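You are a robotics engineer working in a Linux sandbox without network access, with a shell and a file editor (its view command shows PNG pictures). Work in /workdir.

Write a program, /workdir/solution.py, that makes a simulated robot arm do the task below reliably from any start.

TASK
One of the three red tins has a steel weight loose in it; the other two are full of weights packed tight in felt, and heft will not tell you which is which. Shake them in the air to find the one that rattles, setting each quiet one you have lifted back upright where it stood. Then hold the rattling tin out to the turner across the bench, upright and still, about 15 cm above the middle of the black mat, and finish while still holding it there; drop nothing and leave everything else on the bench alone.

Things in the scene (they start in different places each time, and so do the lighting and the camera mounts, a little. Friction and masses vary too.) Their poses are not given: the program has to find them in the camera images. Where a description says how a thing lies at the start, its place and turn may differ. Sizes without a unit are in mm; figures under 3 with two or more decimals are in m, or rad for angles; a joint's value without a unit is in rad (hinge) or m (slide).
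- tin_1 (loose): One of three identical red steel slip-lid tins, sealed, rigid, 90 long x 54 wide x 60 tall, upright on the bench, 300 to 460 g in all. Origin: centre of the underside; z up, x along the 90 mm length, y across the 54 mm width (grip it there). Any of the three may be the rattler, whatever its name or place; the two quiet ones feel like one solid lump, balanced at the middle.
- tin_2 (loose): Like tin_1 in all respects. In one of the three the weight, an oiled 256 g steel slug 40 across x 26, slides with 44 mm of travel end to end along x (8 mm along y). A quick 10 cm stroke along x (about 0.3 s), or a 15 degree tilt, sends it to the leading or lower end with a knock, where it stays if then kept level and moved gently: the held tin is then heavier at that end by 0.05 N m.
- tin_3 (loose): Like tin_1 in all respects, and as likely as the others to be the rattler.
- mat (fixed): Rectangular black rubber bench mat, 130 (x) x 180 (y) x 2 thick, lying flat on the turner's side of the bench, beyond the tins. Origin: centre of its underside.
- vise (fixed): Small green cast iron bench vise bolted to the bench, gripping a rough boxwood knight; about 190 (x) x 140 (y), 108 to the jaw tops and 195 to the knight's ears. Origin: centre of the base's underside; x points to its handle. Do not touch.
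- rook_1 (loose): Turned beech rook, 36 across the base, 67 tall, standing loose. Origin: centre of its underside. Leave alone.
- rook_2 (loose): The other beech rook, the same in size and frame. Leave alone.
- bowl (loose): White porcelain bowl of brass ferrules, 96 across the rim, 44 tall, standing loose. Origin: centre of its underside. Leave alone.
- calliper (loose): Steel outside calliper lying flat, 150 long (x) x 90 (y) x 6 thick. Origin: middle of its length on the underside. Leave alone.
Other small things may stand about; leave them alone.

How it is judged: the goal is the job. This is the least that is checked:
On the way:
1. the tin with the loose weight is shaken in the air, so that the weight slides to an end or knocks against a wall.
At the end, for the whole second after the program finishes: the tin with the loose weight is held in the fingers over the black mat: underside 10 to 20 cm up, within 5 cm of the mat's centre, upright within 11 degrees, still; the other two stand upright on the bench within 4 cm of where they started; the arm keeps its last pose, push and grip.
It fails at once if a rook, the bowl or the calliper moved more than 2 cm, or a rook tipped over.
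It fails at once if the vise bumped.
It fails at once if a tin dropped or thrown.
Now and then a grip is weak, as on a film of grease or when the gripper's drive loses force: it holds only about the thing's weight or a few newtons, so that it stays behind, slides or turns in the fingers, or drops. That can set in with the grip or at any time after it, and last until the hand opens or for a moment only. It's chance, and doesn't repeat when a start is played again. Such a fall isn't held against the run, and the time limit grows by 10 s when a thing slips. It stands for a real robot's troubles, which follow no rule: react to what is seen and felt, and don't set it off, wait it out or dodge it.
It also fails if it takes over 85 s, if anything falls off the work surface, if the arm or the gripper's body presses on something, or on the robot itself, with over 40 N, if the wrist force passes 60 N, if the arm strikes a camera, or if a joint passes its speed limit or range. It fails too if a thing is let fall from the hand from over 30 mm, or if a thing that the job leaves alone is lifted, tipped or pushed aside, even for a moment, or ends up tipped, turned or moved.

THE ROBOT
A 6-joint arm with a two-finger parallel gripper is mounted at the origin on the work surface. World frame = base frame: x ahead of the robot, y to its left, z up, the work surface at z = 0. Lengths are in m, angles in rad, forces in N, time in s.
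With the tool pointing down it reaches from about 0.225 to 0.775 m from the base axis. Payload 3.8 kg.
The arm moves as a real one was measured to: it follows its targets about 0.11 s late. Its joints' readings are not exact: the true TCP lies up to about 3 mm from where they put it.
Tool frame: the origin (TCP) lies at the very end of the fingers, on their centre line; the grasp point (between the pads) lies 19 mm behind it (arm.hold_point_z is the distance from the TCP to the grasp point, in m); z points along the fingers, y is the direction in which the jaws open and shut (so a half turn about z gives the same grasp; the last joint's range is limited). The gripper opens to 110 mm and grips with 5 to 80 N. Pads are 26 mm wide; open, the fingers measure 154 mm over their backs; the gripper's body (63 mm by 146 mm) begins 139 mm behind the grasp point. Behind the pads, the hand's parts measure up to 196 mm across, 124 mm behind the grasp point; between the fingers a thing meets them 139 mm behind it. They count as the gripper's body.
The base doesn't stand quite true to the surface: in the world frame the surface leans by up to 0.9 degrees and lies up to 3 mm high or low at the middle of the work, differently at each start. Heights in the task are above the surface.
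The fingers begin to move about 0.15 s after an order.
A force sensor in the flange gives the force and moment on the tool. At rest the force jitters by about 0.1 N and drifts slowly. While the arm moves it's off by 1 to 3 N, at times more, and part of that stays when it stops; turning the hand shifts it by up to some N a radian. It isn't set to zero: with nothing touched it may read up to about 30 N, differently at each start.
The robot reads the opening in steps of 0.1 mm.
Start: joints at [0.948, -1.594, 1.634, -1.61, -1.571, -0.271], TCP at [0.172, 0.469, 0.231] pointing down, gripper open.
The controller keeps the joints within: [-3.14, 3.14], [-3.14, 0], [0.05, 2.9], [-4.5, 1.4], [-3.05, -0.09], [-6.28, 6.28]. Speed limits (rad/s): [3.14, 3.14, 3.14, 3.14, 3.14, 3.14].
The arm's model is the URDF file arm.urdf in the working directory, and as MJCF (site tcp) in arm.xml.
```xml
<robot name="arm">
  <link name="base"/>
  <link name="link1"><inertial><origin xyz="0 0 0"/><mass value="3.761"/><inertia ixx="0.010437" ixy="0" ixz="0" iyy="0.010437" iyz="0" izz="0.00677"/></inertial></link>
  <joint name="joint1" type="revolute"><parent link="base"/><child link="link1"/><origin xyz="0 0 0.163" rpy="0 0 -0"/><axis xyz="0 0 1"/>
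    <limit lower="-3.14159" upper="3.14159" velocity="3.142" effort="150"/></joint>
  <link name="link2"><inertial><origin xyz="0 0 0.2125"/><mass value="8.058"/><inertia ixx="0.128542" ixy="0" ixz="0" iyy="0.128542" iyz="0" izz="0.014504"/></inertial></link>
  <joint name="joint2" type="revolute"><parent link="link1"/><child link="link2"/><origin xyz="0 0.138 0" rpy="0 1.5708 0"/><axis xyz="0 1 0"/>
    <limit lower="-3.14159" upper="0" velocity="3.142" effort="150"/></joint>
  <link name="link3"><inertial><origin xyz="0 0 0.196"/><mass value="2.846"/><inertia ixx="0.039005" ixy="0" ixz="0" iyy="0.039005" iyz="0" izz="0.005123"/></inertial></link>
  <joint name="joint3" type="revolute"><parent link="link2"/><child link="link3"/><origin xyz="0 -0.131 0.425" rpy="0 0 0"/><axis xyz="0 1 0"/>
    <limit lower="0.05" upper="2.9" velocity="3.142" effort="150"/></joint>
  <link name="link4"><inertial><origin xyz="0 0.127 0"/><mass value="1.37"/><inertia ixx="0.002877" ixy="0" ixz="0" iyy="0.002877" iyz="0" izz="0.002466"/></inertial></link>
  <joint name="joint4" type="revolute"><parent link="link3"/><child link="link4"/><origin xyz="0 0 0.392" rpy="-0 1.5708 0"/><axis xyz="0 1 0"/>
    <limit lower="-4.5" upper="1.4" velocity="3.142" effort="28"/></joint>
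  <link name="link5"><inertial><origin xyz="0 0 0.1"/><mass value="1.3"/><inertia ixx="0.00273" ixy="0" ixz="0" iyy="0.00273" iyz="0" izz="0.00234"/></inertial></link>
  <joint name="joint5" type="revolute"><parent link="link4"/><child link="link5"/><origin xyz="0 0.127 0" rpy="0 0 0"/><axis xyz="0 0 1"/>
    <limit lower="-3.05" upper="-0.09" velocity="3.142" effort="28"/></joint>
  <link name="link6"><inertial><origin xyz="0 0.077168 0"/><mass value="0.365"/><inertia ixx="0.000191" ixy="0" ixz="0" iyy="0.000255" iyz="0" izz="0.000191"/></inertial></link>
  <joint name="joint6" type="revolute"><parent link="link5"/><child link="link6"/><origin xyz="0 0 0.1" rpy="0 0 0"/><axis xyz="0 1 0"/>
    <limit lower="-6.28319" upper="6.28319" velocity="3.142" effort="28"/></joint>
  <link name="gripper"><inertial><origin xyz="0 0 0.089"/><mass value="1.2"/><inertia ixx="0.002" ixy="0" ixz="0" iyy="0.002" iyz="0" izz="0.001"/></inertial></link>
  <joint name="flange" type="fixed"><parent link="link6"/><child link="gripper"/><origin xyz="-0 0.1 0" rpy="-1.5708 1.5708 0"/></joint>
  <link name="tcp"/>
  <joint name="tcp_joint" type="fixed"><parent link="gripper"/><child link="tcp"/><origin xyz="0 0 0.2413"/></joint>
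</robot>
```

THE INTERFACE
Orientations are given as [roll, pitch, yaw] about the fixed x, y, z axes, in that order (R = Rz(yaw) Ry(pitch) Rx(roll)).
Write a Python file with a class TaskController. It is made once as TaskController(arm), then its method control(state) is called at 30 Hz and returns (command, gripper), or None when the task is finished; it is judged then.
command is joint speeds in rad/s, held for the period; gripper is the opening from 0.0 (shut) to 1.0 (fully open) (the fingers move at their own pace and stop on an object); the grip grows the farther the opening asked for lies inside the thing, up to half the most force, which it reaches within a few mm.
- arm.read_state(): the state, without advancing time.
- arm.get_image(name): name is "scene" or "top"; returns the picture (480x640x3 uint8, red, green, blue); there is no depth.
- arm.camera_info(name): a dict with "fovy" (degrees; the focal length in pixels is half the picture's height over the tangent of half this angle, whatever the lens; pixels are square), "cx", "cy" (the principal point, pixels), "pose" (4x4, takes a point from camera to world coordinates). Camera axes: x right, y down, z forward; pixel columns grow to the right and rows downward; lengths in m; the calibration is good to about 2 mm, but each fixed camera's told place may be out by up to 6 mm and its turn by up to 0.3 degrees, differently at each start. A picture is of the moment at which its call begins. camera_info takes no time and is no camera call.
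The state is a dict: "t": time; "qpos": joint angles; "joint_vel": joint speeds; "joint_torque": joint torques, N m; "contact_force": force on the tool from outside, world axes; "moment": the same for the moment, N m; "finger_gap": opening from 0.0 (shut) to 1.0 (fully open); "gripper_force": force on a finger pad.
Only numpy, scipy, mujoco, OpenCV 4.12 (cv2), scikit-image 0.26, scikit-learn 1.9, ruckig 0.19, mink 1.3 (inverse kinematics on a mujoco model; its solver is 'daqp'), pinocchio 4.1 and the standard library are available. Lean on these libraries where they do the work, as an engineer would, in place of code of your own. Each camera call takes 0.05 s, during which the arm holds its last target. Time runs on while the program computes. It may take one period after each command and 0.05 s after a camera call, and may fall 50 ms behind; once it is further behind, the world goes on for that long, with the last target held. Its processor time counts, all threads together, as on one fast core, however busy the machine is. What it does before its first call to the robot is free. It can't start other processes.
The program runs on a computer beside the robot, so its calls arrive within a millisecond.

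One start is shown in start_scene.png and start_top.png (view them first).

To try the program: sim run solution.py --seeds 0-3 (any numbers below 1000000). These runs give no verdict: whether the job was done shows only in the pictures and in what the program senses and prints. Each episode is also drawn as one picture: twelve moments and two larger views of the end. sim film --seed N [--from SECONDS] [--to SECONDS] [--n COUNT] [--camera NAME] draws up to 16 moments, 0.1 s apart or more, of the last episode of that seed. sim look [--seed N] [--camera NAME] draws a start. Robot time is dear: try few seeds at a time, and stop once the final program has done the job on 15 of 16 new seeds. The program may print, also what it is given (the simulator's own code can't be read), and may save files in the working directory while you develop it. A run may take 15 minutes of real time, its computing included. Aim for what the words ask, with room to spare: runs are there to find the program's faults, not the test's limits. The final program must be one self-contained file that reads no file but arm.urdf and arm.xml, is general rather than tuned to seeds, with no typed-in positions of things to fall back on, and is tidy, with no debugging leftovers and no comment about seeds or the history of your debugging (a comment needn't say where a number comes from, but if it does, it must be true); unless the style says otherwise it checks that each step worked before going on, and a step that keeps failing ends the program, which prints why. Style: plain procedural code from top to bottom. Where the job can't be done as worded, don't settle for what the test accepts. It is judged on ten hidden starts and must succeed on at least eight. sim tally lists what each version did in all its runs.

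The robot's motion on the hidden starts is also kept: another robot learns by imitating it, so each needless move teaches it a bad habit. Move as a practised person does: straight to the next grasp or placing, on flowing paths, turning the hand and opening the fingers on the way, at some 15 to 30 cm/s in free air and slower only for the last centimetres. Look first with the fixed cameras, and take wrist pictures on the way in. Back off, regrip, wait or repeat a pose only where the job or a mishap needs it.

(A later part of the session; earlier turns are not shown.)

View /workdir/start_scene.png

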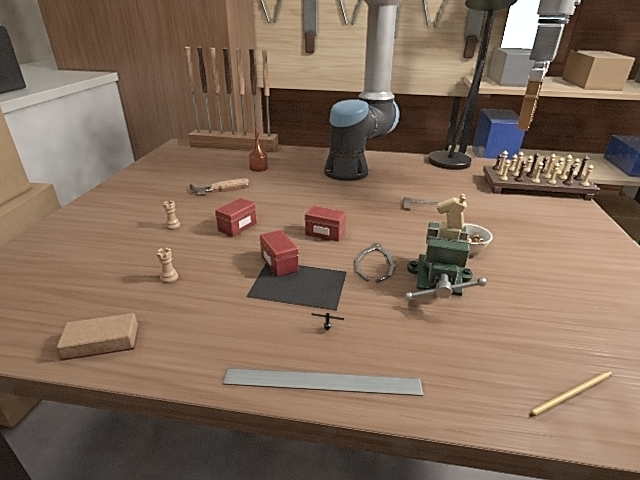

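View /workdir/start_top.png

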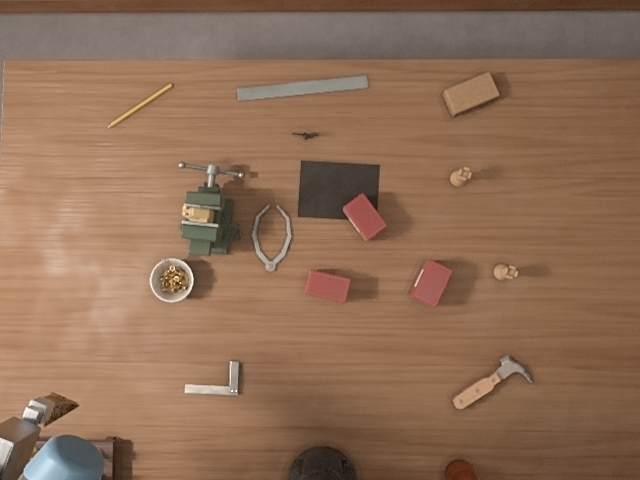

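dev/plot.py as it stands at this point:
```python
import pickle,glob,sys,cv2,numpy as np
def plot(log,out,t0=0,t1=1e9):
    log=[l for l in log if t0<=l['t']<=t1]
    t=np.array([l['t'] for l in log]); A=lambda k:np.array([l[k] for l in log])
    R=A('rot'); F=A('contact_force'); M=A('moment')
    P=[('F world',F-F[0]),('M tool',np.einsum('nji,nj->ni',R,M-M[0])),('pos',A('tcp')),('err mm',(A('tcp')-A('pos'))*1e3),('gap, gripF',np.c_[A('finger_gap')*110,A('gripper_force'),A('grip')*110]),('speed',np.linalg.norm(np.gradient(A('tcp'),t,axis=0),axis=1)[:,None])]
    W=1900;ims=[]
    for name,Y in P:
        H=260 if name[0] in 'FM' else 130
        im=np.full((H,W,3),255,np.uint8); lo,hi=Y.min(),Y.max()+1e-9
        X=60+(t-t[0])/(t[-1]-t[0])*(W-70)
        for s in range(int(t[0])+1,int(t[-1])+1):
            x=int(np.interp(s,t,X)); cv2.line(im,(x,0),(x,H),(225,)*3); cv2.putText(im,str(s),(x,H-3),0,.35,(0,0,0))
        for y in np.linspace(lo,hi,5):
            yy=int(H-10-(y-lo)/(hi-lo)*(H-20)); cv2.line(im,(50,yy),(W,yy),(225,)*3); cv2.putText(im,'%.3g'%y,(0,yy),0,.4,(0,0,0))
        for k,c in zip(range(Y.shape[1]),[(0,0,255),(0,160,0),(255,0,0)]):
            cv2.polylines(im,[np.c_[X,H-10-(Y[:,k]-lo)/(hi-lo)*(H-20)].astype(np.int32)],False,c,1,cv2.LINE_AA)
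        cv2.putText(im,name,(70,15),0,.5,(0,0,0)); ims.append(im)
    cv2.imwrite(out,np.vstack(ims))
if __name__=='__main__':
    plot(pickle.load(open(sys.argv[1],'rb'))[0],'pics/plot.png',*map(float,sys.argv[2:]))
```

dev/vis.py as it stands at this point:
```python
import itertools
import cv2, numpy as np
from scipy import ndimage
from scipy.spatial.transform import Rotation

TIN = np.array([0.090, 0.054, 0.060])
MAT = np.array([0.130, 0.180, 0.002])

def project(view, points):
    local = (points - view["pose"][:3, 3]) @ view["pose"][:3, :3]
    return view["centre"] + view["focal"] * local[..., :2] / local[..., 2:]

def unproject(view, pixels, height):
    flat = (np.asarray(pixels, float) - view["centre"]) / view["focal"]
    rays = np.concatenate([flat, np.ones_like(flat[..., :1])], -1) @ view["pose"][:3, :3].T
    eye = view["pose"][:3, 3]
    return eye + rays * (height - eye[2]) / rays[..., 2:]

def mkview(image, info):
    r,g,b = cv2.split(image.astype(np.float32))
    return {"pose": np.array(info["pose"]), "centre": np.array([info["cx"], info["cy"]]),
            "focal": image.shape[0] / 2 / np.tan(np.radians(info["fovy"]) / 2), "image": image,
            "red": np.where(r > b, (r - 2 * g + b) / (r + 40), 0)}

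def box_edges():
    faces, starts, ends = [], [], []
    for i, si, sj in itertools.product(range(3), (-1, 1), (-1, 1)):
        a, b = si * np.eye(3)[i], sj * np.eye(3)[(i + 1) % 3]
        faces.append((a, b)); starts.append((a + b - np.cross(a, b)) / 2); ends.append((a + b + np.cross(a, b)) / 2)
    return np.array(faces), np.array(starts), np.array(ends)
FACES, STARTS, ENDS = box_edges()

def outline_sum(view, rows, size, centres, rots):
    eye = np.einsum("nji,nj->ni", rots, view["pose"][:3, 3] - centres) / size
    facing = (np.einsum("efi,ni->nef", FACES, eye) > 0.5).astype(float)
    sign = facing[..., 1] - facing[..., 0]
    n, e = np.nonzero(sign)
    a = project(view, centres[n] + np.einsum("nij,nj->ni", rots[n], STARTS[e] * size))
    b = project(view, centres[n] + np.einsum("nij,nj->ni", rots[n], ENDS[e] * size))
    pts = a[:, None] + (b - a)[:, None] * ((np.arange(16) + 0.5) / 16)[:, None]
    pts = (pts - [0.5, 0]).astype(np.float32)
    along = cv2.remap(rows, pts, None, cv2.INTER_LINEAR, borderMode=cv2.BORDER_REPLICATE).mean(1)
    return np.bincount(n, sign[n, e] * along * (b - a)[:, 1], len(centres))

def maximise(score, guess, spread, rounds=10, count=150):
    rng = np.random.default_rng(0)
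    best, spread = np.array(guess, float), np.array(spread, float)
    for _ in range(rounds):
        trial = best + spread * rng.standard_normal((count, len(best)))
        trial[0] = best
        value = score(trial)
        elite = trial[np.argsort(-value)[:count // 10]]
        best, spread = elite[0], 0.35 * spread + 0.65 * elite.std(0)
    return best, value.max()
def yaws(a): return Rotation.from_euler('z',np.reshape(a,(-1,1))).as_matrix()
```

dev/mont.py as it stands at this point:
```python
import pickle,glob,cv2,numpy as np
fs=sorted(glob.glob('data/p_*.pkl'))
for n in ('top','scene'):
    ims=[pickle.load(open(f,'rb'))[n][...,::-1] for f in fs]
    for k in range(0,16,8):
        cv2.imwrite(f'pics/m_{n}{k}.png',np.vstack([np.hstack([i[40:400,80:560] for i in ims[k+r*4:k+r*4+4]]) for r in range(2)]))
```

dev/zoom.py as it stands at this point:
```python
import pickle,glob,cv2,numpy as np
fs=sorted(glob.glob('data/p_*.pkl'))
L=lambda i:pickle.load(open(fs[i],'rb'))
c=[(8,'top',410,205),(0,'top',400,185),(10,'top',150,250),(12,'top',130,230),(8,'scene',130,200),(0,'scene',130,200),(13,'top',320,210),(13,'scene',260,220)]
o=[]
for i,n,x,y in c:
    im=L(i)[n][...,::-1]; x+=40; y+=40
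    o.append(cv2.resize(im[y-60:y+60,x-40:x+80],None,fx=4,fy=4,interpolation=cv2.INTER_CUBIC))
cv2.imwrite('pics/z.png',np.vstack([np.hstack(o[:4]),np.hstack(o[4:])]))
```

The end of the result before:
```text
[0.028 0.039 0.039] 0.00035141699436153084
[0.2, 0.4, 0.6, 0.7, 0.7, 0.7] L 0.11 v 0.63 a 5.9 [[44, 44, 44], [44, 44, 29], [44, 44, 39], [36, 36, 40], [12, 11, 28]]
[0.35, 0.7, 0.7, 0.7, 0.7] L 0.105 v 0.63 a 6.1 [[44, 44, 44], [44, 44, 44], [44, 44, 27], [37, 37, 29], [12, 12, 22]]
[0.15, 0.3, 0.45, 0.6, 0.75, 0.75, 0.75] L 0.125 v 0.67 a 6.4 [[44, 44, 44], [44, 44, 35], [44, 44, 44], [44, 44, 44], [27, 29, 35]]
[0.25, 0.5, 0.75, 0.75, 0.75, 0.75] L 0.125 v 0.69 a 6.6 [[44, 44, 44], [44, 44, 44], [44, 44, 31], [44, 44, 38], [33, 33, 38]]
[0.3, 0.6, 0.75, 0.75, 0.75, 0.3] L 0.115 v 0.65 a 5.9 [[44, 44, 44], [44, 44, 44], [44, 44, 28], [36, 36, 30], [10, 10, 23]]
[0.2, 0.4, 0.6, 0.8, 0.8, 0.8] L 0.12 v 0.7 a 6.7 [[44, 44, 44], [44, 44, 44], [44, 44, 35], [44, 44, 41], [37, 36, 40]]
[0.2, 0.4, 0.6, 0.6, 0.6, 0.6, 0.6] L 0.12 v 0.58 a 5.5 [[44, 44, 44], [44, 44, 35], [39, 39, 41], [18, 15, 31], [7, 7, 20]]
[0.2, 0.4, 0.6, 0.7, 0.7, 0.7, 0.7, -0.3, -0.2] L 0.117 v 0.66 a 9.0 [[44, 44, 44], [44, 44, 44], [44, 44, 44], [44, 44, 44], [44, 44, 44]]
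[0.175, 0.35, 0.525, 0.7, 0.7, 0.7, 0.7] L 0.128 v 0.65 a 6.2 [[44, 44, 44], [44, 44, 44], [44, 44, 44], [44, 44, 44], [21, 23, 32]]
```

```bash
cd /workdir; cat > solution.py <<'E'
"""Find the tin that rattles and hold it out over the black mat.

The tins, the mat and the vise are located with the fixed cameras. Each tin in
turn is lifted and shaken along its length, one stroke out and one back. A loose
weight ends each stroke at the leading end, so the wrist moment differs between
the two stops; a quiet tin reads the same at both and is put back.

The job is written as generators that yield one arm command per control period.
"""
import itertools
from types import SimpleNamespace

import cv2
import mujoco
import numpy as np
from scipy.ndimage import uniform_filter1d
from scipy.optimize import linear_sum_assignment
from scipy.spatial.transform import Rotation

DT = 1 / 30
UP = np.array([0.0, 0.0, 1.0])

# Sizes of things (m).
TIN = np.array([0.090, 0.054, 0.060])
MAT = np.array([0.130, 0.180, 0.002])
REACH = (0.25, 0.82)        # ring about the base in which things are looked for

# Gripper openings (m) and pad force (N).
FULL_OPENING = 0.110
OPEN = 0.082
SQUEEZE = 0.008             # how far inside the tin the fingers are sent
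FIRM = 25.0

# Heights (m).
GRASP_DEPTH = 0.012         # fingertips below the tin's centre
CRUISE = 0.125              # fingertips between tins
OVER_VISE = 0.26            # fingertips where the way leads near the vise
VISE_ROOM = 0.17            # what counts as near
LIFT = 0.10                 # tin's underside while shaken
OFFER = 0.15                # tin's underside over the mat

# Motion (m, rad, s).
SPEED = 0.28
ACCELERATION = 0.9
TURN_RATE = 1.6
JOINT_SPEED = 2.8
CORNER = 0.055
CREEP = 0.015
STROKE = 0.12
STROKE_SPEED = 0.72

# Change of moment between the two stops (N m); a full slide gives about 0.1.
QUIET_BELOW = 0.02
RATTLES_ABOVE = 0.04

# A tin that has moved in the fingers by more than this is gripped afresh.
SLIP_SHIFT = 0.008
SLIP_TURN = np.radians(7)

TRIES = 4


class Mishap(Exception):
    """A step went wrong in a way that a fresh grip may mend."""


class Stop(Exception):
    """The job cannot go on."""


def turn(axis, angle):
    """Rotation matrix, or stack of them, about 'x', 'y' or 'z'."""
    return Rotation.from_rotvec(np.multiply.outer(angle, np.eye(3)["xyz".index(axis)])).as_matrix()


def heading(rot):
    return np.arctan2(rot[1, 0], rot[0, 0])


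def nearest_half_turn(yaw, reference):
    return reference + (yaw - reference + np.pi / 2) % np.pi - np.pi / 2


# ---------------------------------------------------------------- cameras

def take_view(bot, name):
    """A picture with its calibration and a map of how red (or green, if negative) it is."""
    image = bot.arm.get_image(name).astype(np.float32)
    info = bot.arm.camera_info(name)
    pose = np.array(info["pose"])
    r, g, b = cv2.split(image)
    return SimpleNamespace(
        r=r, g=g, b=b, red=np.where(r > 0.8 * b, (r - 2 * g + b) / (r + 40), 0),
        axes=pose[:3, :3], eye=pose[:3, 3] + bot.camera_shift[name],
        centre=np.array([info["cx"], info["cy"]]),
        focal=image.shape[0] / 2 / np.tan(np.radians(info["fovy"]) / 2))


def project(view, points):
    local = (points - view.eye) @ view.axes
    return view.centre + view.focal * local[..., :2] / local[..., 2:]


def unproject(view, pixel, height):
    ray = view.axes @ np.append((pixel - view.centre) / view.focal, 1)
    return view.eye + ray * (height - view.eye[2]) / ray[2]


def in_reach(view):
    """Mask of the part of the bench ahead of the base that the arm can work on."""
    angles = np.linspace(-1.0, 1.0, 30)
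    arc = np.c_[np.cos(angles), np.sin(angles), np.zeros(30)]
    outline = project(view, np.r_[REACH[0] * arc, REACH[1] * arc[::-1]])
    return cv2.fillPoly(np.zeros(view.r.shape, np.uint8), [outline.astype(np.int32)], 1) > 0


def tin_mask(view, pos, rot, margin=0.006):
    corners = np.array(list(itertools.product((-0.5, 0.5), repeat=3))) * (TIN + margin)
    hull = cv2.convexHull(np.round(project(view, pos + corners @ rot.T)).astype(np.int32))
    return cv2.fillConvexPoly(np.zeros(view.r.shape, np.uint8), hull, 1) > 0


def tin_evidence(view):
    """Per pixel: positive for red paint, zero for grey (it may be a label), else negative."""
    evidence = np.clip((view.red - 0.16) / 0.08, -0.4, 1)
    return np.where(view.b > 0.8 * view.r, np.maximum(evidence, 0), evidence)


def thickest_spot(mask):
    """Middle pixel and half width of the thickest blob in a mask."""
    depth = cv2.distanceTransform(mask.astype(np.uint8), cv2.DIST_L2, 3)
    _, labels, _, middles = cv2.connectedComponentsWithStats((depth >= 0.7 * depth.max()).astype(np.uint8))
    return middles[labels.flat[depth.argmax()]], depth.max()


def box_scorer(view, evidence, size):
    """Make a function that sums the evidence inside a box's outline, for many poses at once.

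    By Green's theorem this is the integral of the rows' running sums around the
    outline, which consists of the edges between a visible face and a hidden one.
    """
    running = np.cumsum(evidence, axis=1, dtype=np.float32)
    faces = np.array([(s * np.eye(3)[i], t * np.eye(3)[(i + 1) % 3])
                      for i in range(3) for s in (-1, 1) for t in (-1, 1)])
    along = np.cross(faces[:, 0], faces[:, 1])
    ends = np.stack([faces.sum(1) - along, faces.sum(1) + along], 1) * size / 2
    steps = (np.arange(16)[:, None] + 0.5) / 16

    def score(centres, rots):
        eye = np.einsum("nji,nj->ni", rots, view.eye - centres) / size
        visible = (np.einsum("efi,ni->nef", faces, eye) > 0.5).astype(float)
        sense = visible[..., 1] - visible[..., 0]
        box, edge = np.nonzero(sense)
        pixels = project(view, centres[box, None] + ends[edge] @ rots[box].transpose(0, 2, 1))
        span = pixels[:, 1:] - pixels[:, :1]
        samples = (pixels[:, :1] + steps * span - [0.5, 0]).astype(np.float32)
        values = cv2.remap(running, samples, None, cv2.INTER_LINEAR, borderMode=cv2.BORDER_REPLICATE)
        return np.bincount(box, sense[box, edge] * values.mean(1) * span[:, 0, 1], len(centres))

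    return score


def maximise(score, guess, spread, rounds=14, count=150):
    """Cross-entropy search over a score that takes many trials at once."""
    rng = np.random.default_rng(0)
    best, spread = np.array(guess, float), np.array(spread, float)
    for _ in range(rounds):
        trials = np.r_[[best], best + spread * rng.standard_normal((count, len(best)))]
        values = score(trials)
        elite = trials[np.argsort(-values)[:count // 10]]
        best, spread = elite[0], 0.4 * spread + 0.6 * elite.std(0)
    return best, values.max()


def fit_on_bench(score, start, stance=np.eye(3)):
    """Place and yaw of a box resting near start; returns its centre, rotation and score."""
    def trial(p):
        return score(np.c_[p[:, :2], np.full(len(p), start[2])], turn("z", p[:, 2]) @ stance)

    sweep = np.c_[np.tile(start[:2], (24, 1)), np.arange(24) * np.pi / 24]
    (x, y, yaw), value = maximise(trial, sweep[trial(sweep).argmax()], [0.007, 0.007, 0.2])
    return np.array([x, y, start[2]]), turn("z", yaw) @ stance, value


def find_tins(top):
    """Centres and rotations of the three tins, from above."""
    evidence = np.where(in_reach(top), tin_evidence(top), -1)
    poses = []
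    for _ in range(3):
        pixel, half_width = thickest_spot(evidence > 0)
        if half_width < 6:
            raise Stop(f"only {len(poses)} of the three tins can be seen")
        start = unproject(top, pixel, 0.75 * TIN[2]) * [1, 1, 0] + UP * TIN[2] / 2
        pos, rot, _ = fit_on_bench(box_scorer(top, evidence, TIN), start)
        evidence[tin_mask(top, pos, rot)] = 0
        poses.append((pos, rot))
    return poses


def find_mat(top):
    reach = in_reach(top)
    dark = top.r < 0.62 * np.median(top.r[reach])
    black = reach & dark & (top.r < 1.35 * top.b) & (top.red > -0.06)
    pixel, half_width = thickest_spot(black)
    if half_width < 10:
        raise Stop("the mat cannot be seen")
    evidence = np.where(black, 1, np.where(top.red > 0.16, 0, -0.5))
    return fit_on_bench(box_scorer(top, evidence, MAT), unproject(top, pixel, MAT[2] / 2))[0]


def find_vise(top):
    green = ((top.red < -0.08) & (top.g > top.r)).astype(np.uint8)
    green = cv2.morphologyEx(green, cv2.MORPH_OPEN, np.ones((3, 3)))
    green = cv2.morphologyEx(green, cv2.MORPH_CLOSE, np.ones((21, 21)))
    count, _, stats, middles = cv2.connectedComponentsWithStats(green)
    if count < 2:
        raise Stop("the vise cannot be seen")
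    return unproject(top, middles[1 + stats[1:, cv2.CC_STAT_AREA].argmax()], 0.07)


def align_cameras(bot, top, scene, poses):
    """Shift both cameras so that they agree about the tins; returns the shift of the tins.

    Sideways the two are equally good, so they meet half way. Up and down in the
    scene picture a mismatch may be the bench's height, so only that camera yields.
    """
    centres, rots = map(np.array, zip(*poses))
    score = box_scorer(scene, tin_evidence(scene), TIN)

    def trial(p):
        moved = centres + (p @ scene.axes[:, :2].T)[:, None]
        return score(moved.reshape(-1, 3), np.tile(rots, (len(p), 1, 1))).reshape(len(p), -1).sum(1)

    mismatch, _ = maximise(trial, [0, 0], [0.006, 0.006], rounds=6, count=80)
    shared = scene.axes[:, 0] * [1, 1, 0] * mismatch[0] / 2
    for name, view, shift in (("top", top, shared), ("scene", scene, shared - scene.axes[:, :2] @ mismatch)):
        bot.camera_shift[name] = shift
        view.eye = view.eye + shift
    return shared


def look_at_bench(bot):
    top, scene = take_view(bot, "top"), take_view(bot, "scene")
    poses = find_tins(top)
    shift = align_cameras(bot, top, scene, poses)
    tins = [SimpleNamespace(pos=pos + shift, rot=rot, home=(pos + shift, rot)) for pos, rot in poses]
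    clutter = scene.red > 0.12
    for tin in tins:
        clutter &= ~tin_mask(scene, tin.pos, tin.rot, 0.02)
    return SimpleNamespace(tins=tins, mat=find_mat(top), vise=find_vise(top), clutter=clutter)


def scene_scorer(bot, bench, tin):
    """Take a scene picture and score poses of one tin in it, discounting other red things."""
    scene = take_view(bot, "scene")
    evidence = tin_evidence(scene)
    evidence[bench.clutter] = 0
    for other in bench.tins:
        if other is not tin:
            evidence[tin_mask(scene, other.pos, other.rot, 0.012)] = 0
    score = box_scorer(scene, evidence, TIN)
    area = box_scorer(scene, np.ones_like(evidence), TIN)
    return lambda centres, rots: score(centres, rots) / area(centres[:1], rots[:1])


def see_held_tin(bot, bench, tin):
    """Where the tin lies in the fingers: centre in the tool frame, turn about the jaw axis, fit."""
    pos, rot = tcp_pose(bot, bot.state["qpos"])
    score = scene_scorer(bot, bench, tin)

    def trial(p):
        offsets = np.c_[p[:, 0], np.zeros(len(p)), p[:, 1] - GRASP_DEPTH]
        fit = score(pos + offsets @ rot.T, rot @ turn("y", p[:, 2]))
        return fit - np.abs(p) @ [1.0, 0.3, 0.04]

    (x, z, pitch), fit = maximise(trial, [0, 0, 0], [0.012, 0.015, 0.4])
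    return SimpleNamespace(shift=np.array([x, 0, z]), pitch=pitch, fit=fit)


def stands_in_place(bot, bench, tin):
    """Whether the scene camera sees the tin standing where it was last known to be."""
    score = scene_scorer(bot, bench, tin)

    def trial(p):
        return score(tin.pos + np.c_[p[:, :2], np.zeros(len(p))], turn("z", p[:, 2]) @ tin.rot)

    (x, y, yaw), fit = maximise(trial, [0, 0, 0], [0.008, 0.008, 0.15])
    return fit > 0.35 and np.hypot(x, y) < 0.009 and abs(yaw) < 0.2


# ---------------------------------------------------------------- motion

def tcp_pose(bot, q):
    bot.data.qpos[:] = q
    mujoco.mj_kinematics(bot.model, bot.data)
    site = bot.data.site("tcp")
    return site.xpos.copy(), site.xmat.reshape(3, 3).copy()


def solve_ik(bot, pos, rot, q):
    """Newton steps from nearby joint angles."""
    jacobian = np.zeros((6, 6))
    for _ in range(3):
        at, facing = tcp_pose(bot, q)
        mujoco.mj_comPos(bot.model, bot.data)
        mujoco.mj_jacSite(bot.model, bot.data, jacobian[:3], jacobian[3:], bot.data.site("tcp").id)
        q = q + np.linalg.solve(jacobian, np.r_[pos - at, Rotation.from_matrix(rot @ facing.T).as_rotvec()])
    return q


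def gap(bot):
    return bot.state["finger_gap"] * FULL_OPENING


def tick(bot, speeds):
    """Send one command, and keep watch on the grip while a tin is carried."""
    bot.q = bot.q + speeds * DT
    bot.pos, bot.rot = tcp_pose(bot, bot.q)
    yield speeds, bot.opening / FULL_OPENING
    bot.weak_ticks = bot.weak_ticks + 1 if bot.state["gripper_force"] < FIRM / 2 else 0
    if bot.watch_grip and bot.weak_ticks >= 2:
        raise Mishap("the fingers lost their hold")


def wait(bot, seconds, until=lambda: False):
    """Stand still for a time, or until a condition is met; returns whether it was."""
    for _ in range(round(seconds / DT)):
        yield from tick(bot, np.zeros(6))
        if until():
            return True
    return False


def step_to(bot, pos, rot):
    """Move the arm's target to a nearby pose, in one period if the joints allow."""
    change = solve_ik(bot, pos, rot, bot.q) - bot.q
    low, high = bot.model.jnt_range.T
    if np.abs(change).max() > 0.3 or np.any(bot.q + change < low + 0.05) or np.any(bot.q + change > high - 0.05):
        raise Stop("the way leads out of the arm's reach")
    periods = max(1, int(np.ceil(np.abs(change).max() / (JOINT_SPEED * DT))))
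    for _ in range(periods):
        yield from tick(bot, change / (periods * DT))


def plan_path(points, start_rot, end_rot, end_speed, creep):
    """Poses, one per period, along a line through points with its corners rounded.

    The hand turns between the first and last corner's straight runs. The path
    slows to end_speed by the time only the distance creep remains.
    """
    line = [points[0]]
    u = np.linspace(0, 1, 20)[:, None]
    for before, corner, after in zip(points, points[1:], points[2:]):
        arms = [(p - corner) * min(CORNER / max(np.linalg.norm(p - corner), 1e-6), 0.5) for p in (before, after)]
        line.extend(corner + arms[0] * (1 - u) ** 2 + arms[1] * u ** 2)
    line = np.array(line + [points[-1]])
    arc = np.r_[0, np.cumsum(np.linalg.norm(np.diff(line, axis=0), axis=1) + 1e-6)]
    s = np.linspace(0, arc[-1], 300)
    left = s[-1] - s

    twist = Rotation.from_matrix(end_rot @ start_rot.T).as_rotvec()
    straight = min(0.05, s[-1] / 4)
    share = np.clip((s - straight) / (s[-1] - 2 * straight), 0, 1)
    share = share ** 2 * (3 - 2 * share)

    speed = np.minimum(SPEED, end_speed + 3.5 * np.maximum(left - creep, 0))
    speed = np.minimum(speed, TURN_RATE / (np.linalg.norm(twist) * np.gradient(share, s) + 1e-6))
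    speed[[0, -1]] = 0
    speed = np.sqrt(np.min(speed ** 2 + 2 * ACCELERATION * np.abs(s[:, None] - s), axis=1))
    times = np.r_[0, np.cumsum(2 * s[1] / (speed[1:] + speed[:-1]))]
    travelled = uniform_filter1d(np.interp(np.arange(0, times[-1] + 2 * DT, DT), times, s), 3, mode="nearest")

    positions = np.transpose([np.interp(travelled, arc, line[:, axis]) for axis in range(3)])
    rots = Rotation.from_rotvec(np.outer(np.interp(travelled, s, share), twist)).as_matrix() @ start_rot
    return zip(positions, rots)


def move(bot, points, rot, end_speed=SPEED, creep=0.0, touch=None):
    """Follow a path. Halts and returns True if something bears on the hand.

    That is a large force anywhere, or an upward one of over touch near the end.
    """
    start_force = bot.state["contact_force"]
    for pos, facing in plan_path([bot.pos, *points], bot.rot, rot, end_speed, creep):
        yield from step_to(bot, pos, facing)
        force = bot.state["contact_force"] - start_force
        near_end = np.linalg.norm(pos - points[-1]) < creep + 0.01
        if np.linalg.norm(force) > 18 or (touch and near_end and force[2] > touch):
            yield from step_to(bot, *tcp_pose(bot, bot.state["qpos"]))
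            return True
    return False


def distance_to_line(point, start, end):
    """Distance over the bench from a point to a line segment."""
    span, offset = (end - start)[:2], (point - start)[:2]
    return np.linalg.norm(offset - span * np.clip(offset @ span / (span @ span + 1e-9), 0, 1))


def route(bot, bench, goal, height=CRUISE):
    """Waypoints to a goal: straight down if it lies below, else over whatever stands between."""
    if np.linalg.norm((goal - bot.pos)[:2]) < 0.025:
        return [goal]
    if distance_to_line(bench.vise, bot.pos, goal) < VISE_ROOM:
        height = OVER_VISE
    over = [np.append(p[:2], height) for p in (bot.pos, goal) if p[2] < height - 0.02]
    return over + [goal]


# ---------------------------------------------------------------- steps of the job

def hand_over(bot, pos, rot):
    """Tool pose that holds an upright tin at this pose, with the least turn of the hand."""
    yaw = nearest_half_turn(heading(rot), heading(bot.rot))
    return pos - UP * GRASP_DEPTH, turn("z", yaw) @ turn("x", np.pi)


def grip(bot, width):
    bot.opening = width - SQUEEZE
    firm = yield from wait(bot, 0.9, until=lambda: bot.state["gripper_force"] > FIRM)
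    yield from wait(bot, 0.07)
    if abs(gap(bot) - width) > 0.005:
        raise Mishap("the fingers did not close on the tin")
    if not firm:
        raise Mishap("the grip is weak")
    bot.watch_grip = True


def release(bot, opening=OPEN):
    bot.watch_grip = False
    bot.opening = opening
    if not (yield from wait(bot, 1.5, until=lambda: gap(bot) > opening - 0.012)):
        raise Stop("the fingers do not open")


def check_hold(bot, bench, tin):
    held = see_held_tin(bot, bench, tin)
    if held.fit < 0.25 or np.linalg.norm(held.shift) > SLIP_SHIFT or abs(held.pitch) > SLIP_TURN:
        raise Mishap("the tin moved in the fingers")


def pick_up(bot, bench, tin):
    pos, rot = hand_over(bot, tin.pos, tin.rot)
    bot.opening = OPEN
    if (yield from move(bot, route(bot, bench, pos), rot, end_speed=0.04)):
        raise Mishap("the hand met something on its way to the tin")
    yield from grip(bot, TIN[1])
    if (yield from move(bot, [pos + UP * LIFT], rot)):
        raise Mishap("the tin caught on something")
    yield from wait(bot, 0.1)
    check_hold(bot, bench, tin)


def stroke_direction(bot, bench, tin):
    """The way along the tin that keeps clearest of the vise, the other tins and the reach's ends."""
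    def room(direction):
        end = bot.pos + STROKE * direction
        radius = np.linalg.norm(end[:2])
        others = [np.linalg.norm((other.pos - end)[:2]) for other in bench.tins if other is not tin]
        needed = min(np.linalg.norm((bench.vise - end)[:2]) - 0.22, 0.70 - radius, radius - 0.30, 0)
        return 10 * needed + min(others)

    return max((bot.rot[:, 0], -bot.rot[:, 0]), key=room)


def stroke(bot, direction):
    """One quick stroke with a crisp stop; returns the moment once the arm has settled."""
    start, rot = bot.pos, bot.rot
    probes = [solve_ik(bot, start + direction * d, rot, bot.q) for d in (0, 0.01, STROKE - 0.01, STROKE)]
    radians_per_metre = max(np.abs(probes[1] - probes[0]).max(), np.abs(probes[3] - probes[2]).max()) / 0.01
    speed = min(STROKE_SPEED, 0.97 * JOINT_SPEED / radians_per_metre)
    ramp = np.minimum(np.arange(1, 20) / 3, 1)
    travel = np.cumsum(ramp) * speed * DT
    count = np.searchsorted(travel, STROKE)
    for distance in np.r_[STROKE - (travel[count] - travel[:count + 1])].clip(0):
        yield from step_to(bot, start + direction * distance, rot)
    yield from wait(bot, 0.37)
    moments = []
    for _ in range(5):
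        yield from wait(bot, DT)
        moments.append(bot.state["moment"])
    return np.mean(moments, axis=0)


def shake(bot, bench, tin):
    """Shake the held tin; returns whether its weight went along with the strokes."""
    direction = stroke_direction(bot, bench, tin)
    shifts = []
    for _ in range(3):
        out = yield from stroke(bot, direction)
        check_hold(bot, bench, tin)
        back = yield from stroke(bot, -direction)
        check_hold(bot, bench, tin)
        shifts.append((out - back) @ np.cross(direction, -UP))
        if not QUIET_BELOW < shifts[-1] < RATTLES_ABOVE:
            break
    print(f"tin at {tin.home[0][:2].round(2)}: the moment shifts by {shifts[-1]:.3f} N m")
    return shifts[-1] > QUIET_BELOW


def set_down(bot, bench, pos, rot, doubt):
    """Lower the hand to a pose, known to within doubt in height, until the bench takes the tin."""
    points = route(bot, bench, pos - UP * (doubt + 0.004))
    touched = yield from move(bot, points, rot, end_speed=CREEP, creep=2 * doubt + 0.004, touch=3.0)
    if touched and bot.pos[2] > pos[2] + 0.03:
        raise Stop("the tin met something before it reached the bench")
    yield from release(bot)


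def put_back(bot, bench, tin):
    tin.pos, tin.rot = tin.home
    yield from set_down(bot, bench, *hand_over(bot, *tin.home), doubt=0.002)


def offer(bot, bench, tin):
    goal = bench.mat + UP * (OFFER + TIN[2] / 2 - GRASP_DEPTH)
    if (yield from move(bot, route(bot, bench, goal), bot.rot, end_speed=0.08)):
        raise Mishap("the hand met something on its way to the mat")
    yield from wait(bot, 0.3)
    check_hold(bot, bench, tin)
    yield from wait(bot, DT)


def find_again(bot, bench):
    """Draw the arm back from under the top camera and see where the tins are now."""
    bearing = np.clip(np.arctan2(bot.pos[1], bot.pos[0]), -0.4, 0.4)
    aside = np.array([0.28 * np.cos(bearing), 0.28 * np.sin(bearing), 0.18])
    level = turn("z", heading(bot.rot)) @ turn("x", np.pi)
    if (yield from move(bot, route(bot, bench, aside), level)):
        raise Stop("the hand met something while drawing back")
    yield from wait(bot, 0.1)
    poses = find_tins(take_view(bot, "top"))
    cost = [[np.linalg.norm(tin.pos - pos) ** 0.5 for pos, _ in poses] for tin in bench.tins]
    for tin, index in zip(bench.tins, linear_sum_assignment(cost)[1]):
        tin.pos, tin.rot = poses[index]


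def recover(bot, bench, tin):
    """After a mishap, get the tin standing free on the bench at a known place."""
    bot.watch_grip = False
    yield from wait(bot, 0.2)
    if TIN[1] - 0.005 < gap(bot) < OPEN - 0.01 and bot.pos[2] > tin.pos[2]:
        held = see_held_tin(bot, bench, tin)
        pos, rot = hand_over(bot, tin.pos, tin.rot)
        lean = np.clip(held.pitch, -0.5, 0.5)
        rot = rot @ turn("y", -lean)
        hang = np.abs([np.sin(held.pitch - lean), 0, np.cos(held.pitch - lean)]) @ TIN / 2
        pos = np.append(tin.pos[:2], hang) - rot @ (held.shift - UP * GRASP_DEPTH)
        yield from set_down(bot, bench, pos, rot, doubt=0.010)
    else:
        yield from release(bot)
    yield from wait(bot, 0.2)
    if not stands_in_place(bot, bench, tin):
        yield from find_again(bot, bench)


def try_tin(bot, bench, tin):
    """Shake one tin and put it back or hold it out; returns whether it is the rattler."""
    for _ in range(TRIES):
        try:
            yield from pick_up(bot, bench, tin)
            if (yield from shake(bot, bench, tin)):
                yield from offer(bot, bench, tin)
                return True
            yield from put_back(bot, bench, tin)
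            return False
        except Mishap as mishap:
            print(f"{bot.state['t']:.1f} s: {mishap}")
            yield from recover(bot, bench, tin)
    raise Stop(f"a tin could not be handled in {TRIES} tries")


def job(bot):
    try:
        bench = look_at_bench(bot)
        for _ in range(2):
            untried = list(bench.tins)
            while untried:
                untried.sort(key=lambda tin: np.linalg.norm(tin.pos - bot.pos))
                if (yield from try_tin(bot, bench, untried.pop(0))):
                    print("holding the rattling tin over the mat")
                    return
        raise Stop("no tin rattled, though each was shaken twice")
    except Stop as reason:
        print(f"stopped: {reason}")


class TaskController:
    def __init__(self, arm):
        model = mujoco.MjModel.from_xml_path("arm.xml")
        bot = SimpleNamespace(
            arm=arm, model=model, data=mujoco.MjData(model), state=arm.read_state(),
            opening=FULL_OPENING, watch_grip=False, weak_ticks=0,
            camera_shift={"top": np.zeros(3), "scene": np.zeros(3)})
        bot.q = np.array(bot.state["qpos"])
        bot.pos, bot.rot = tcp_pose(bot, bot.q)
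        self.bot = bot
        self.commands = job(bot)

    def control(self, state):
        self.bot.state = state
        return next(self.commands, None)
E
cat > dev/t2.py <<'E'
import sys; sys.path.insert(0,'.')
from solution import *
import pickle,glob,time
np.set_printoptions(precision=3,suppress=True,linewidth=200)
class Arm:
    def __init__(s,d): s.d=d
    def get_image(s,n): return s.d[n]
    def camera_info(s,n): return s.d[n+'_info']
    def read_state(s): return s.d['state']
if __name__=='__main__':
  out=[]
  for i,f in enumerate(sorted(glob.glob('data/p_*.pkl'))):
    d=pickle.load(open(f,'rb')); bot=TaskController(Arm(d)).bot; t=time.process_time(); b=look_at_bench(bot); t=time.process_time()-t
    print(i,round(t,2),bot.camera_shift['top']*1e3,bot.camera_shift['scene']*1e3,b.mat,b.vise,'vise dist',min(np.linalg.norm((x.pos-b.vise)[:2]) for x in b.tins).round(3),[stands_in_place(bot,b,x) for x in b.tins])
    v=take_view(bot,'top'); im=d['top'][...,::-1].copy()
    for x in b.tins: cv2.drawContours(im,cv2.findContours(tin_mask(v,x.pos,x.rot,0).astype(np.uint8),0,1)[0],-1,(0,255,0))
    for p in (b.mat,b.vise): cv2.circle(im,tuple(project(v,p).astype(int)),3,(0,255,255),-1)
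    out.append(im[100:360,60:540])
  cv2.imwrite('pics/z.png',np.vstack([np.hstack(out[k:k+4]) for k in range(0,16,4)]))
  log,pics,info=pickle.load(open(sorted(glob.glob('data/e_*'))[0],'rb'))
  mk=lambda p:dict(p[2],state=p[1],top_info=info['top'],scene_info=info['scene'])
  bot=TaskController(Arm(mk(pics[0]))).bot; b=look_at_bench(bot)
  for p in pics[1:]:
    bot.arm=Arm(mk(p)); bot.state=p[1]; pos=tcp_pose(bot,p[1]['qpos'])[0]
    t=time.process_time(); print(see_held_tin(bot,b,min(b.tins,key=lambda x:np.linalg.norm(x.pos-pos))),time.process_time()-t)
E
python dev/t2.py
```

View /workdir/pics/z.png

```text
0 0.14 [ 0.503 -4.923 -0.   ] [-3.545  4.57   4.902] [0.65  0.031 0.001] [0.556 0.344 0.07 ] vise dist 0.228 [np.True_, np.True_, np.True_]
1 0.15 [-0.073  0.501  0.   ] [ 6.871  0.637 -9.902] [ 0.649 -0.025  0.001] [0.695 0.327 0.07 ] vise dist 0.293 [np.True_, np.True_, np.True_]
2 0.12 [-0.351  2.28  -0.   ] [ 1.073 -2.179 -1.023] [ 0.652 -0.079  0.001] [0.612 0.401 0.07 ] vise dist 0.283 [np.True_, np.True_, np.True_]
3 0.11 [-0.368  2.654 -0.   ] [-1.596 -2.913  2.829] [0.628 0.008 0.001] [0.588 0.41  0.07 ] vise dist 0.521 [np.True_, np.True_, np.True_]
4 0.11 [-0.05   0.388 -0.   ] [ 3.584  0.019 -5.64 ] [ 0.613 -0.045  0.001] [0.653 0.272 0.07 ] vise dist 0.222 [np.True_, np.True_, np.True_]
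5 0.13 [ 0.305 -2.042 -0.   ] [-0.278  2.047  0.088] [0.642 0.007 0.001] [0.717 0.21  0.07 ] vise dist 0.345 [np.True_, np.True_, np.True_]
6 0.18 [-0.125  1.028  0.   ] [ 1.131 -0.897 -1.525] [ 0.648 -0.049  0.001] [0.541 0.312 0.07 ] vise dist 0.212 [np.True_, np.True_, np.True_]
7 0.19 [-0.33   2.678 -0.   ] [ 2.667 -2.428 -3.452] [ 0.607 -0.118  0.001] [0.647 0.329 0.07 ] vise dist 0.25 [np.True_, np.True_, np.True_]
8 0.18 [-0.175  1.211  0.   ] [ 2.084 -0.929 -3.079] [0.664 0.016 0.001] [0.703 0.272 0.07 ] vise dist 0.268 [np.True_, np.True_, np.True_]
9 0.21 [-0.249  1.772 -0.   ] [-1.52  -1.971  3.087] [ 0.62  -0.125  0.001] [0.551 0.393 0.07 ] vise dist 0.321 [np.True_, np.True_, np.True_]
10 0.14 [-0.362  2.56   0.   ] [ 0.255 -2.576  0.109] [ 0.655 -0.049  0.001] [0.547 0.415 0.07 ] vise dist 0.278 [np.True_, np.True_, np.True_]
11 0.17 [ 0.287 -1.748  0.   ] [-2.363  1.422  3.077] [ 0.63  -0.073  0.001] [0.554 0.429 0.07 ] vise dist 0.288 [np.True_, np.True_, np.True_]
12 0.18 [-0.011  0.061  0.   ] [-2.221 -0.467  3.289] [ 0.652 -0.113  0.001] [0.618 0.41  0.07 ] vise dist 0.248 [np.True_, np.True_, np.True_]
13 0.13 [-0.102  0.833 -0.   ] [ 1.604 -0.67  -2.376] [ 0.645 -0.007  0.001] [0.614 0.465 0.07 ] vise dist 0.459 [np.True_, np.True_, np.True_]
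14 0.1 [-0.01   0.088  0.   ] [-2.321 -0.482  3.512] [ 0.652 -0.003  0.001] [0.671 0.292 0.07 ] vise dist 0.281 [np.True_, np.True_, np.True_]
15 0.13 [ 0.081 -0.579 -0.   ] [-0.08   0.579  0.017] [ 0.637 -0.12   0.001] [0.582 0.302 0.07 ] vise dist 0.248 [np.True_, np.True_, np.True_]
namespace(shift=array([-0.007,  0.   ,  0.005]), pitch=np.float64(0.08571238376130219), fit=np.float64(0.48728511133005126)) 0.025542026000000106
namespace(shift=array([-0.006,  0.   ,  0.004]), pitch=np.float64(0.07289266736265451), fit=np.float64(0.4885720688056369)) 0.027589100000000144
namespace(shift=array([-0.005,  0.   ,  0.008]), pitch=np.float64(0.04483879049119839), fit=np.float64(0.4444705327470312)) 0.02664513700000004
namespace(shift=array([-0.005,  0.   ,  0.008]), pitch=np.float64(0.04438884022079679), fit=np.float64(0.43982660727641504)) 0.02519093799999972
namespace(shift=array([-0.   ,  0.   ,  0.006]), pitch=np.float64(-0.07124736468043608), fit=np.float64(0.5755437626276001)) 0.024283258999999724
namespace(shift=array([-0.   ,  0.   ,  0.006]), pitch=np.float64(-0.07159542827596967), fit=np.float64(0.5728243967285945)) 0.02420998099999938
```

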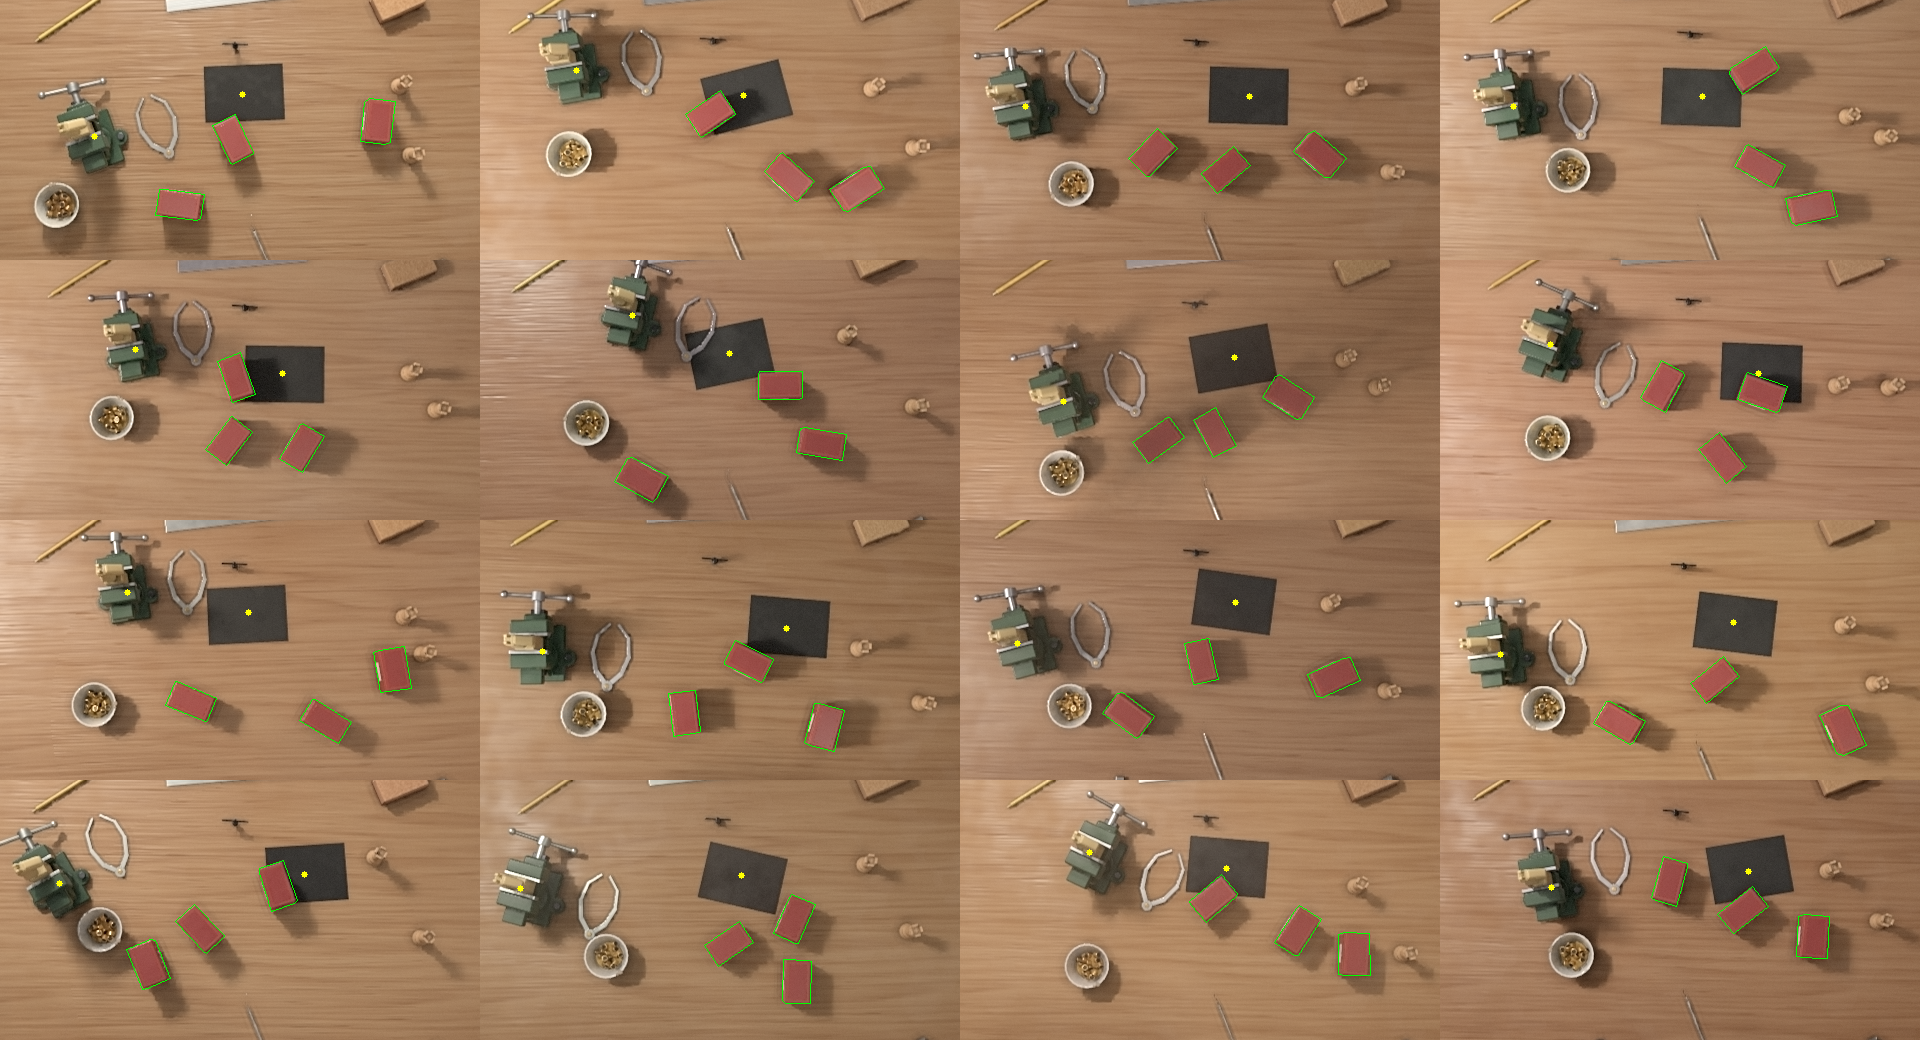

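```bash
cd /workdir; cat > dev/t3.py <<'E'
import sys; sys.path.insert(0,'dev')
from t2 import *
from vis import STARTS,ENDS
log,pics,info=pickle.load(open(sorted(glob.glob('data/e_*'))[0],'rb'))
mk=lambda p:dict(p[2],state=p[1],top_info=info['top'],scene_info=info['scene'])
bot=TaskController(Arm(mk(pics[0]))).bot; b=look_at_bench(bot); out=[]
for p in pics[1::2]:
    bot.arm=Arm(mk(p)); bot.state=p[1]; pos,rot=tcp_pose(bot,p[1]['qpos']); v=take_view(bot,'scene')
    c=pos+UP*.012; u=project(v,c).astype(int)-[45,62]; col=[]
    for src in (p[2]['scene'][...,::-1],cv2.cvtColor((tin_evidence(v)*127+128).astype(np.uint8),8)):
        im=cv2.resize(src[u[1]:u[1]+90,u[0]:u[0]+90],None,fx=6,fy=6,interpolation=0)
        for s,e in zip(STARTS,ENDS): cv2.line(im,*[tuple(((project(v,c+rot@(z*TIN))-u+.5)*6).astype(int)) for z in (s,e)],(0,255,0))
        for sy in (-1,1):
            q=np.array([[x,sy*(.026+y),z] for x in(-.013,.013) for y,z in((0,0),(.005,0),(0,-.1),(.03,-.1))])
            cv2.polylines(im,[cv2.convexHull(((project(v,pos+q@rot.T)-u+.5)*6).astype(np.int32))],True,(255,255,0))
        col.append(im)
    out.append(np.vstack(col))
cv2.imwrite('pics/z.png',np.hstack(out))
E
python dev/t3.py
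```

View /workdir/pics/z.png

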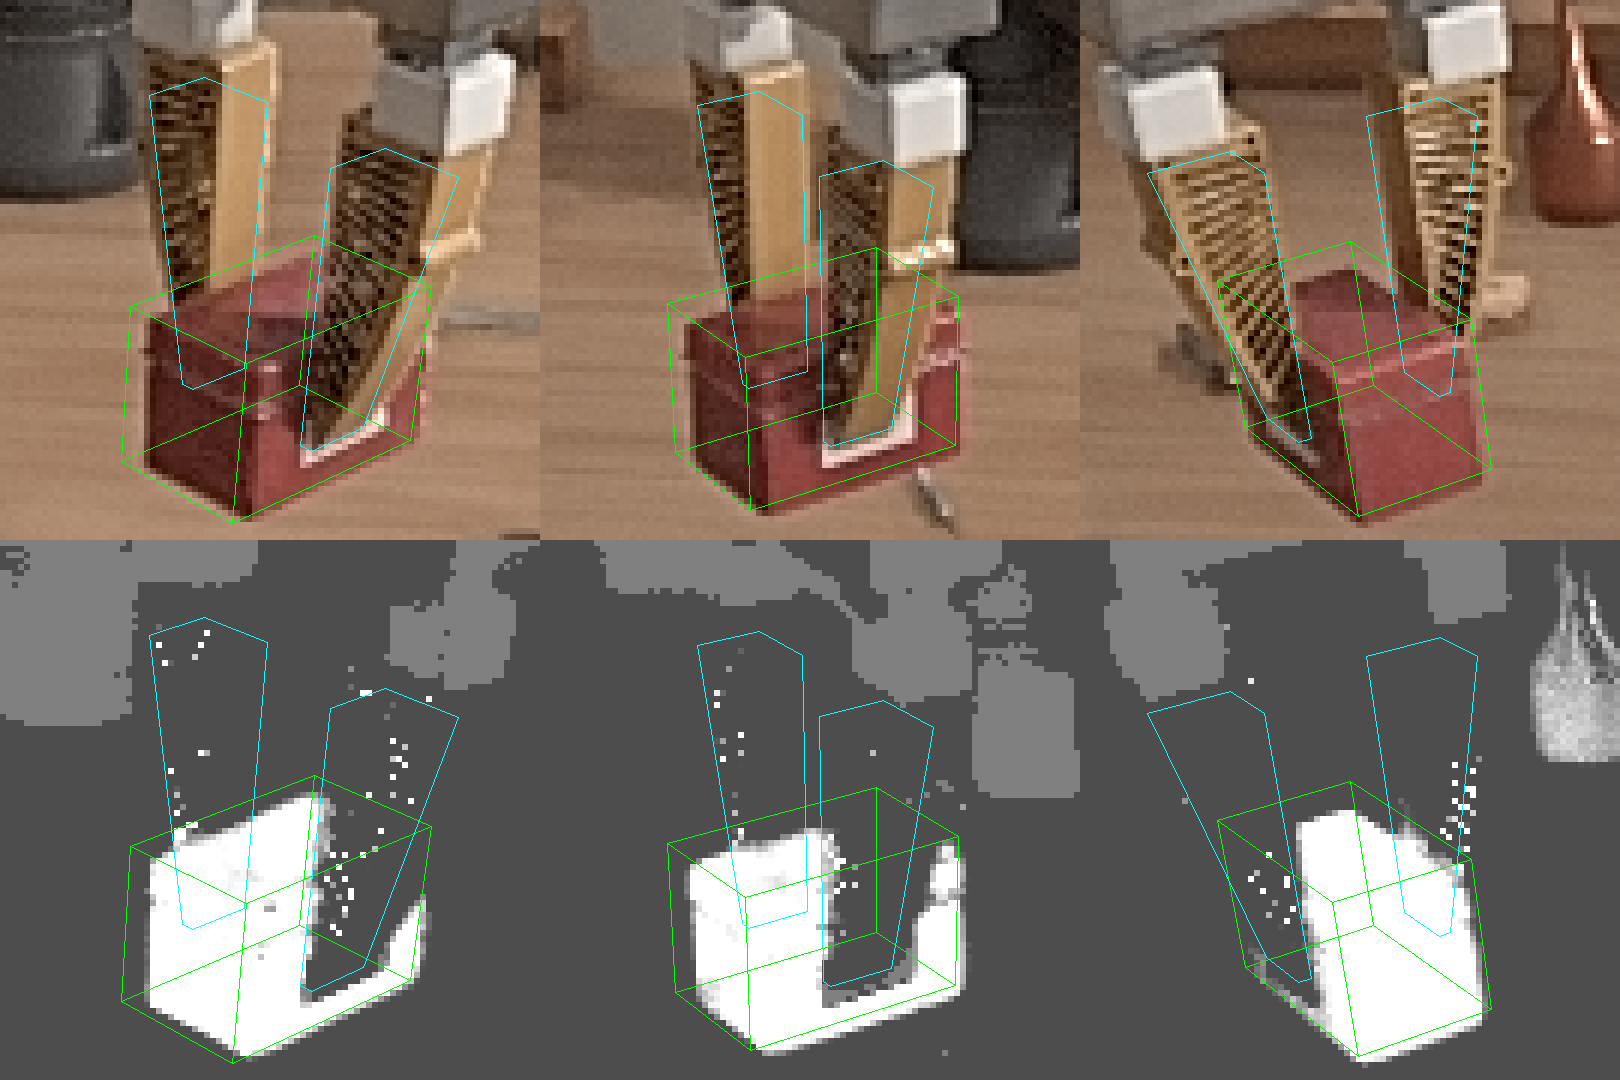

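```bash
cd /workdir; cat > dev/t4.py <<'E'
import sys; sys.path.insert(0,'dev')
from t2 import *
from scipy.optimize import minimize
from scipy.ndimage import binary_fill_holes
res={'top':[],'scene':[]}
for i,f in enumerate(sorted(glob.glob('data/p_*.pkl'))[:16]):
    d=pickle.load(open(f,'rb')); bot=TaskController(Arm(d)).bot; b=look_at_bench(bot)
    for n in res:
      v=take_view(bot,n); e=np.clip((v.red-.165)/.1,-1,1); e[binary_fill_holes(e>0)&(e<0)]=1
      for t in b.tins:
        m=tin_mask(v,t.pos,t.rot,.015)
        if any((m&tin_mask(v,o.pos,o.rot)).any() for o in b.tins if o is not t): continue
        res[n].append((v,e,t))
for n in res:
  for size in ([90,54,60],[88,52,60],[88,52,58],[86,50,60],[86,52,58],[86,50,57],[84,50,58],[84,48,56],[92,56,60]):
    S=np.array(size)/1e3; tot=0
    for v,e,t in res[n][::2]:
        sc=box_scorer(v,e,S)
        tot+=maximise(lambda p:sc(t.pos+np.c_[p,np.zeros(len(p))],np.tile(t.rot,(len(p),1,1))),[0,0],[.004,.003],6,60)[1]
    print(n,size,int(tot))
E
python dev/t4.py
```

```text
top [90, 54, 60] 25265
top [88, 52, 60] 25051
top [88, 52, 58] 25038
top [86, 50, 60] 24469
top [86, 52, 58] 24787
top [86, 50, 57] 24406
top [84, 50, 58] 24057
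top [84, 48, 56] 23438
top [92, 56, 60] 25031
scene [90, 54, 60] 19124
scene [88, 52, 60] 19600
scene [88, 52, 58] 19743
scene [86, 50, 60] 19825
scene [86, 52, 58] 19803
scene [86, 50, 57] 19846
scene [84, 50, 58] 19806
scene [84, 48, 56] 19534
scene [92, 56, 60] 18447
```

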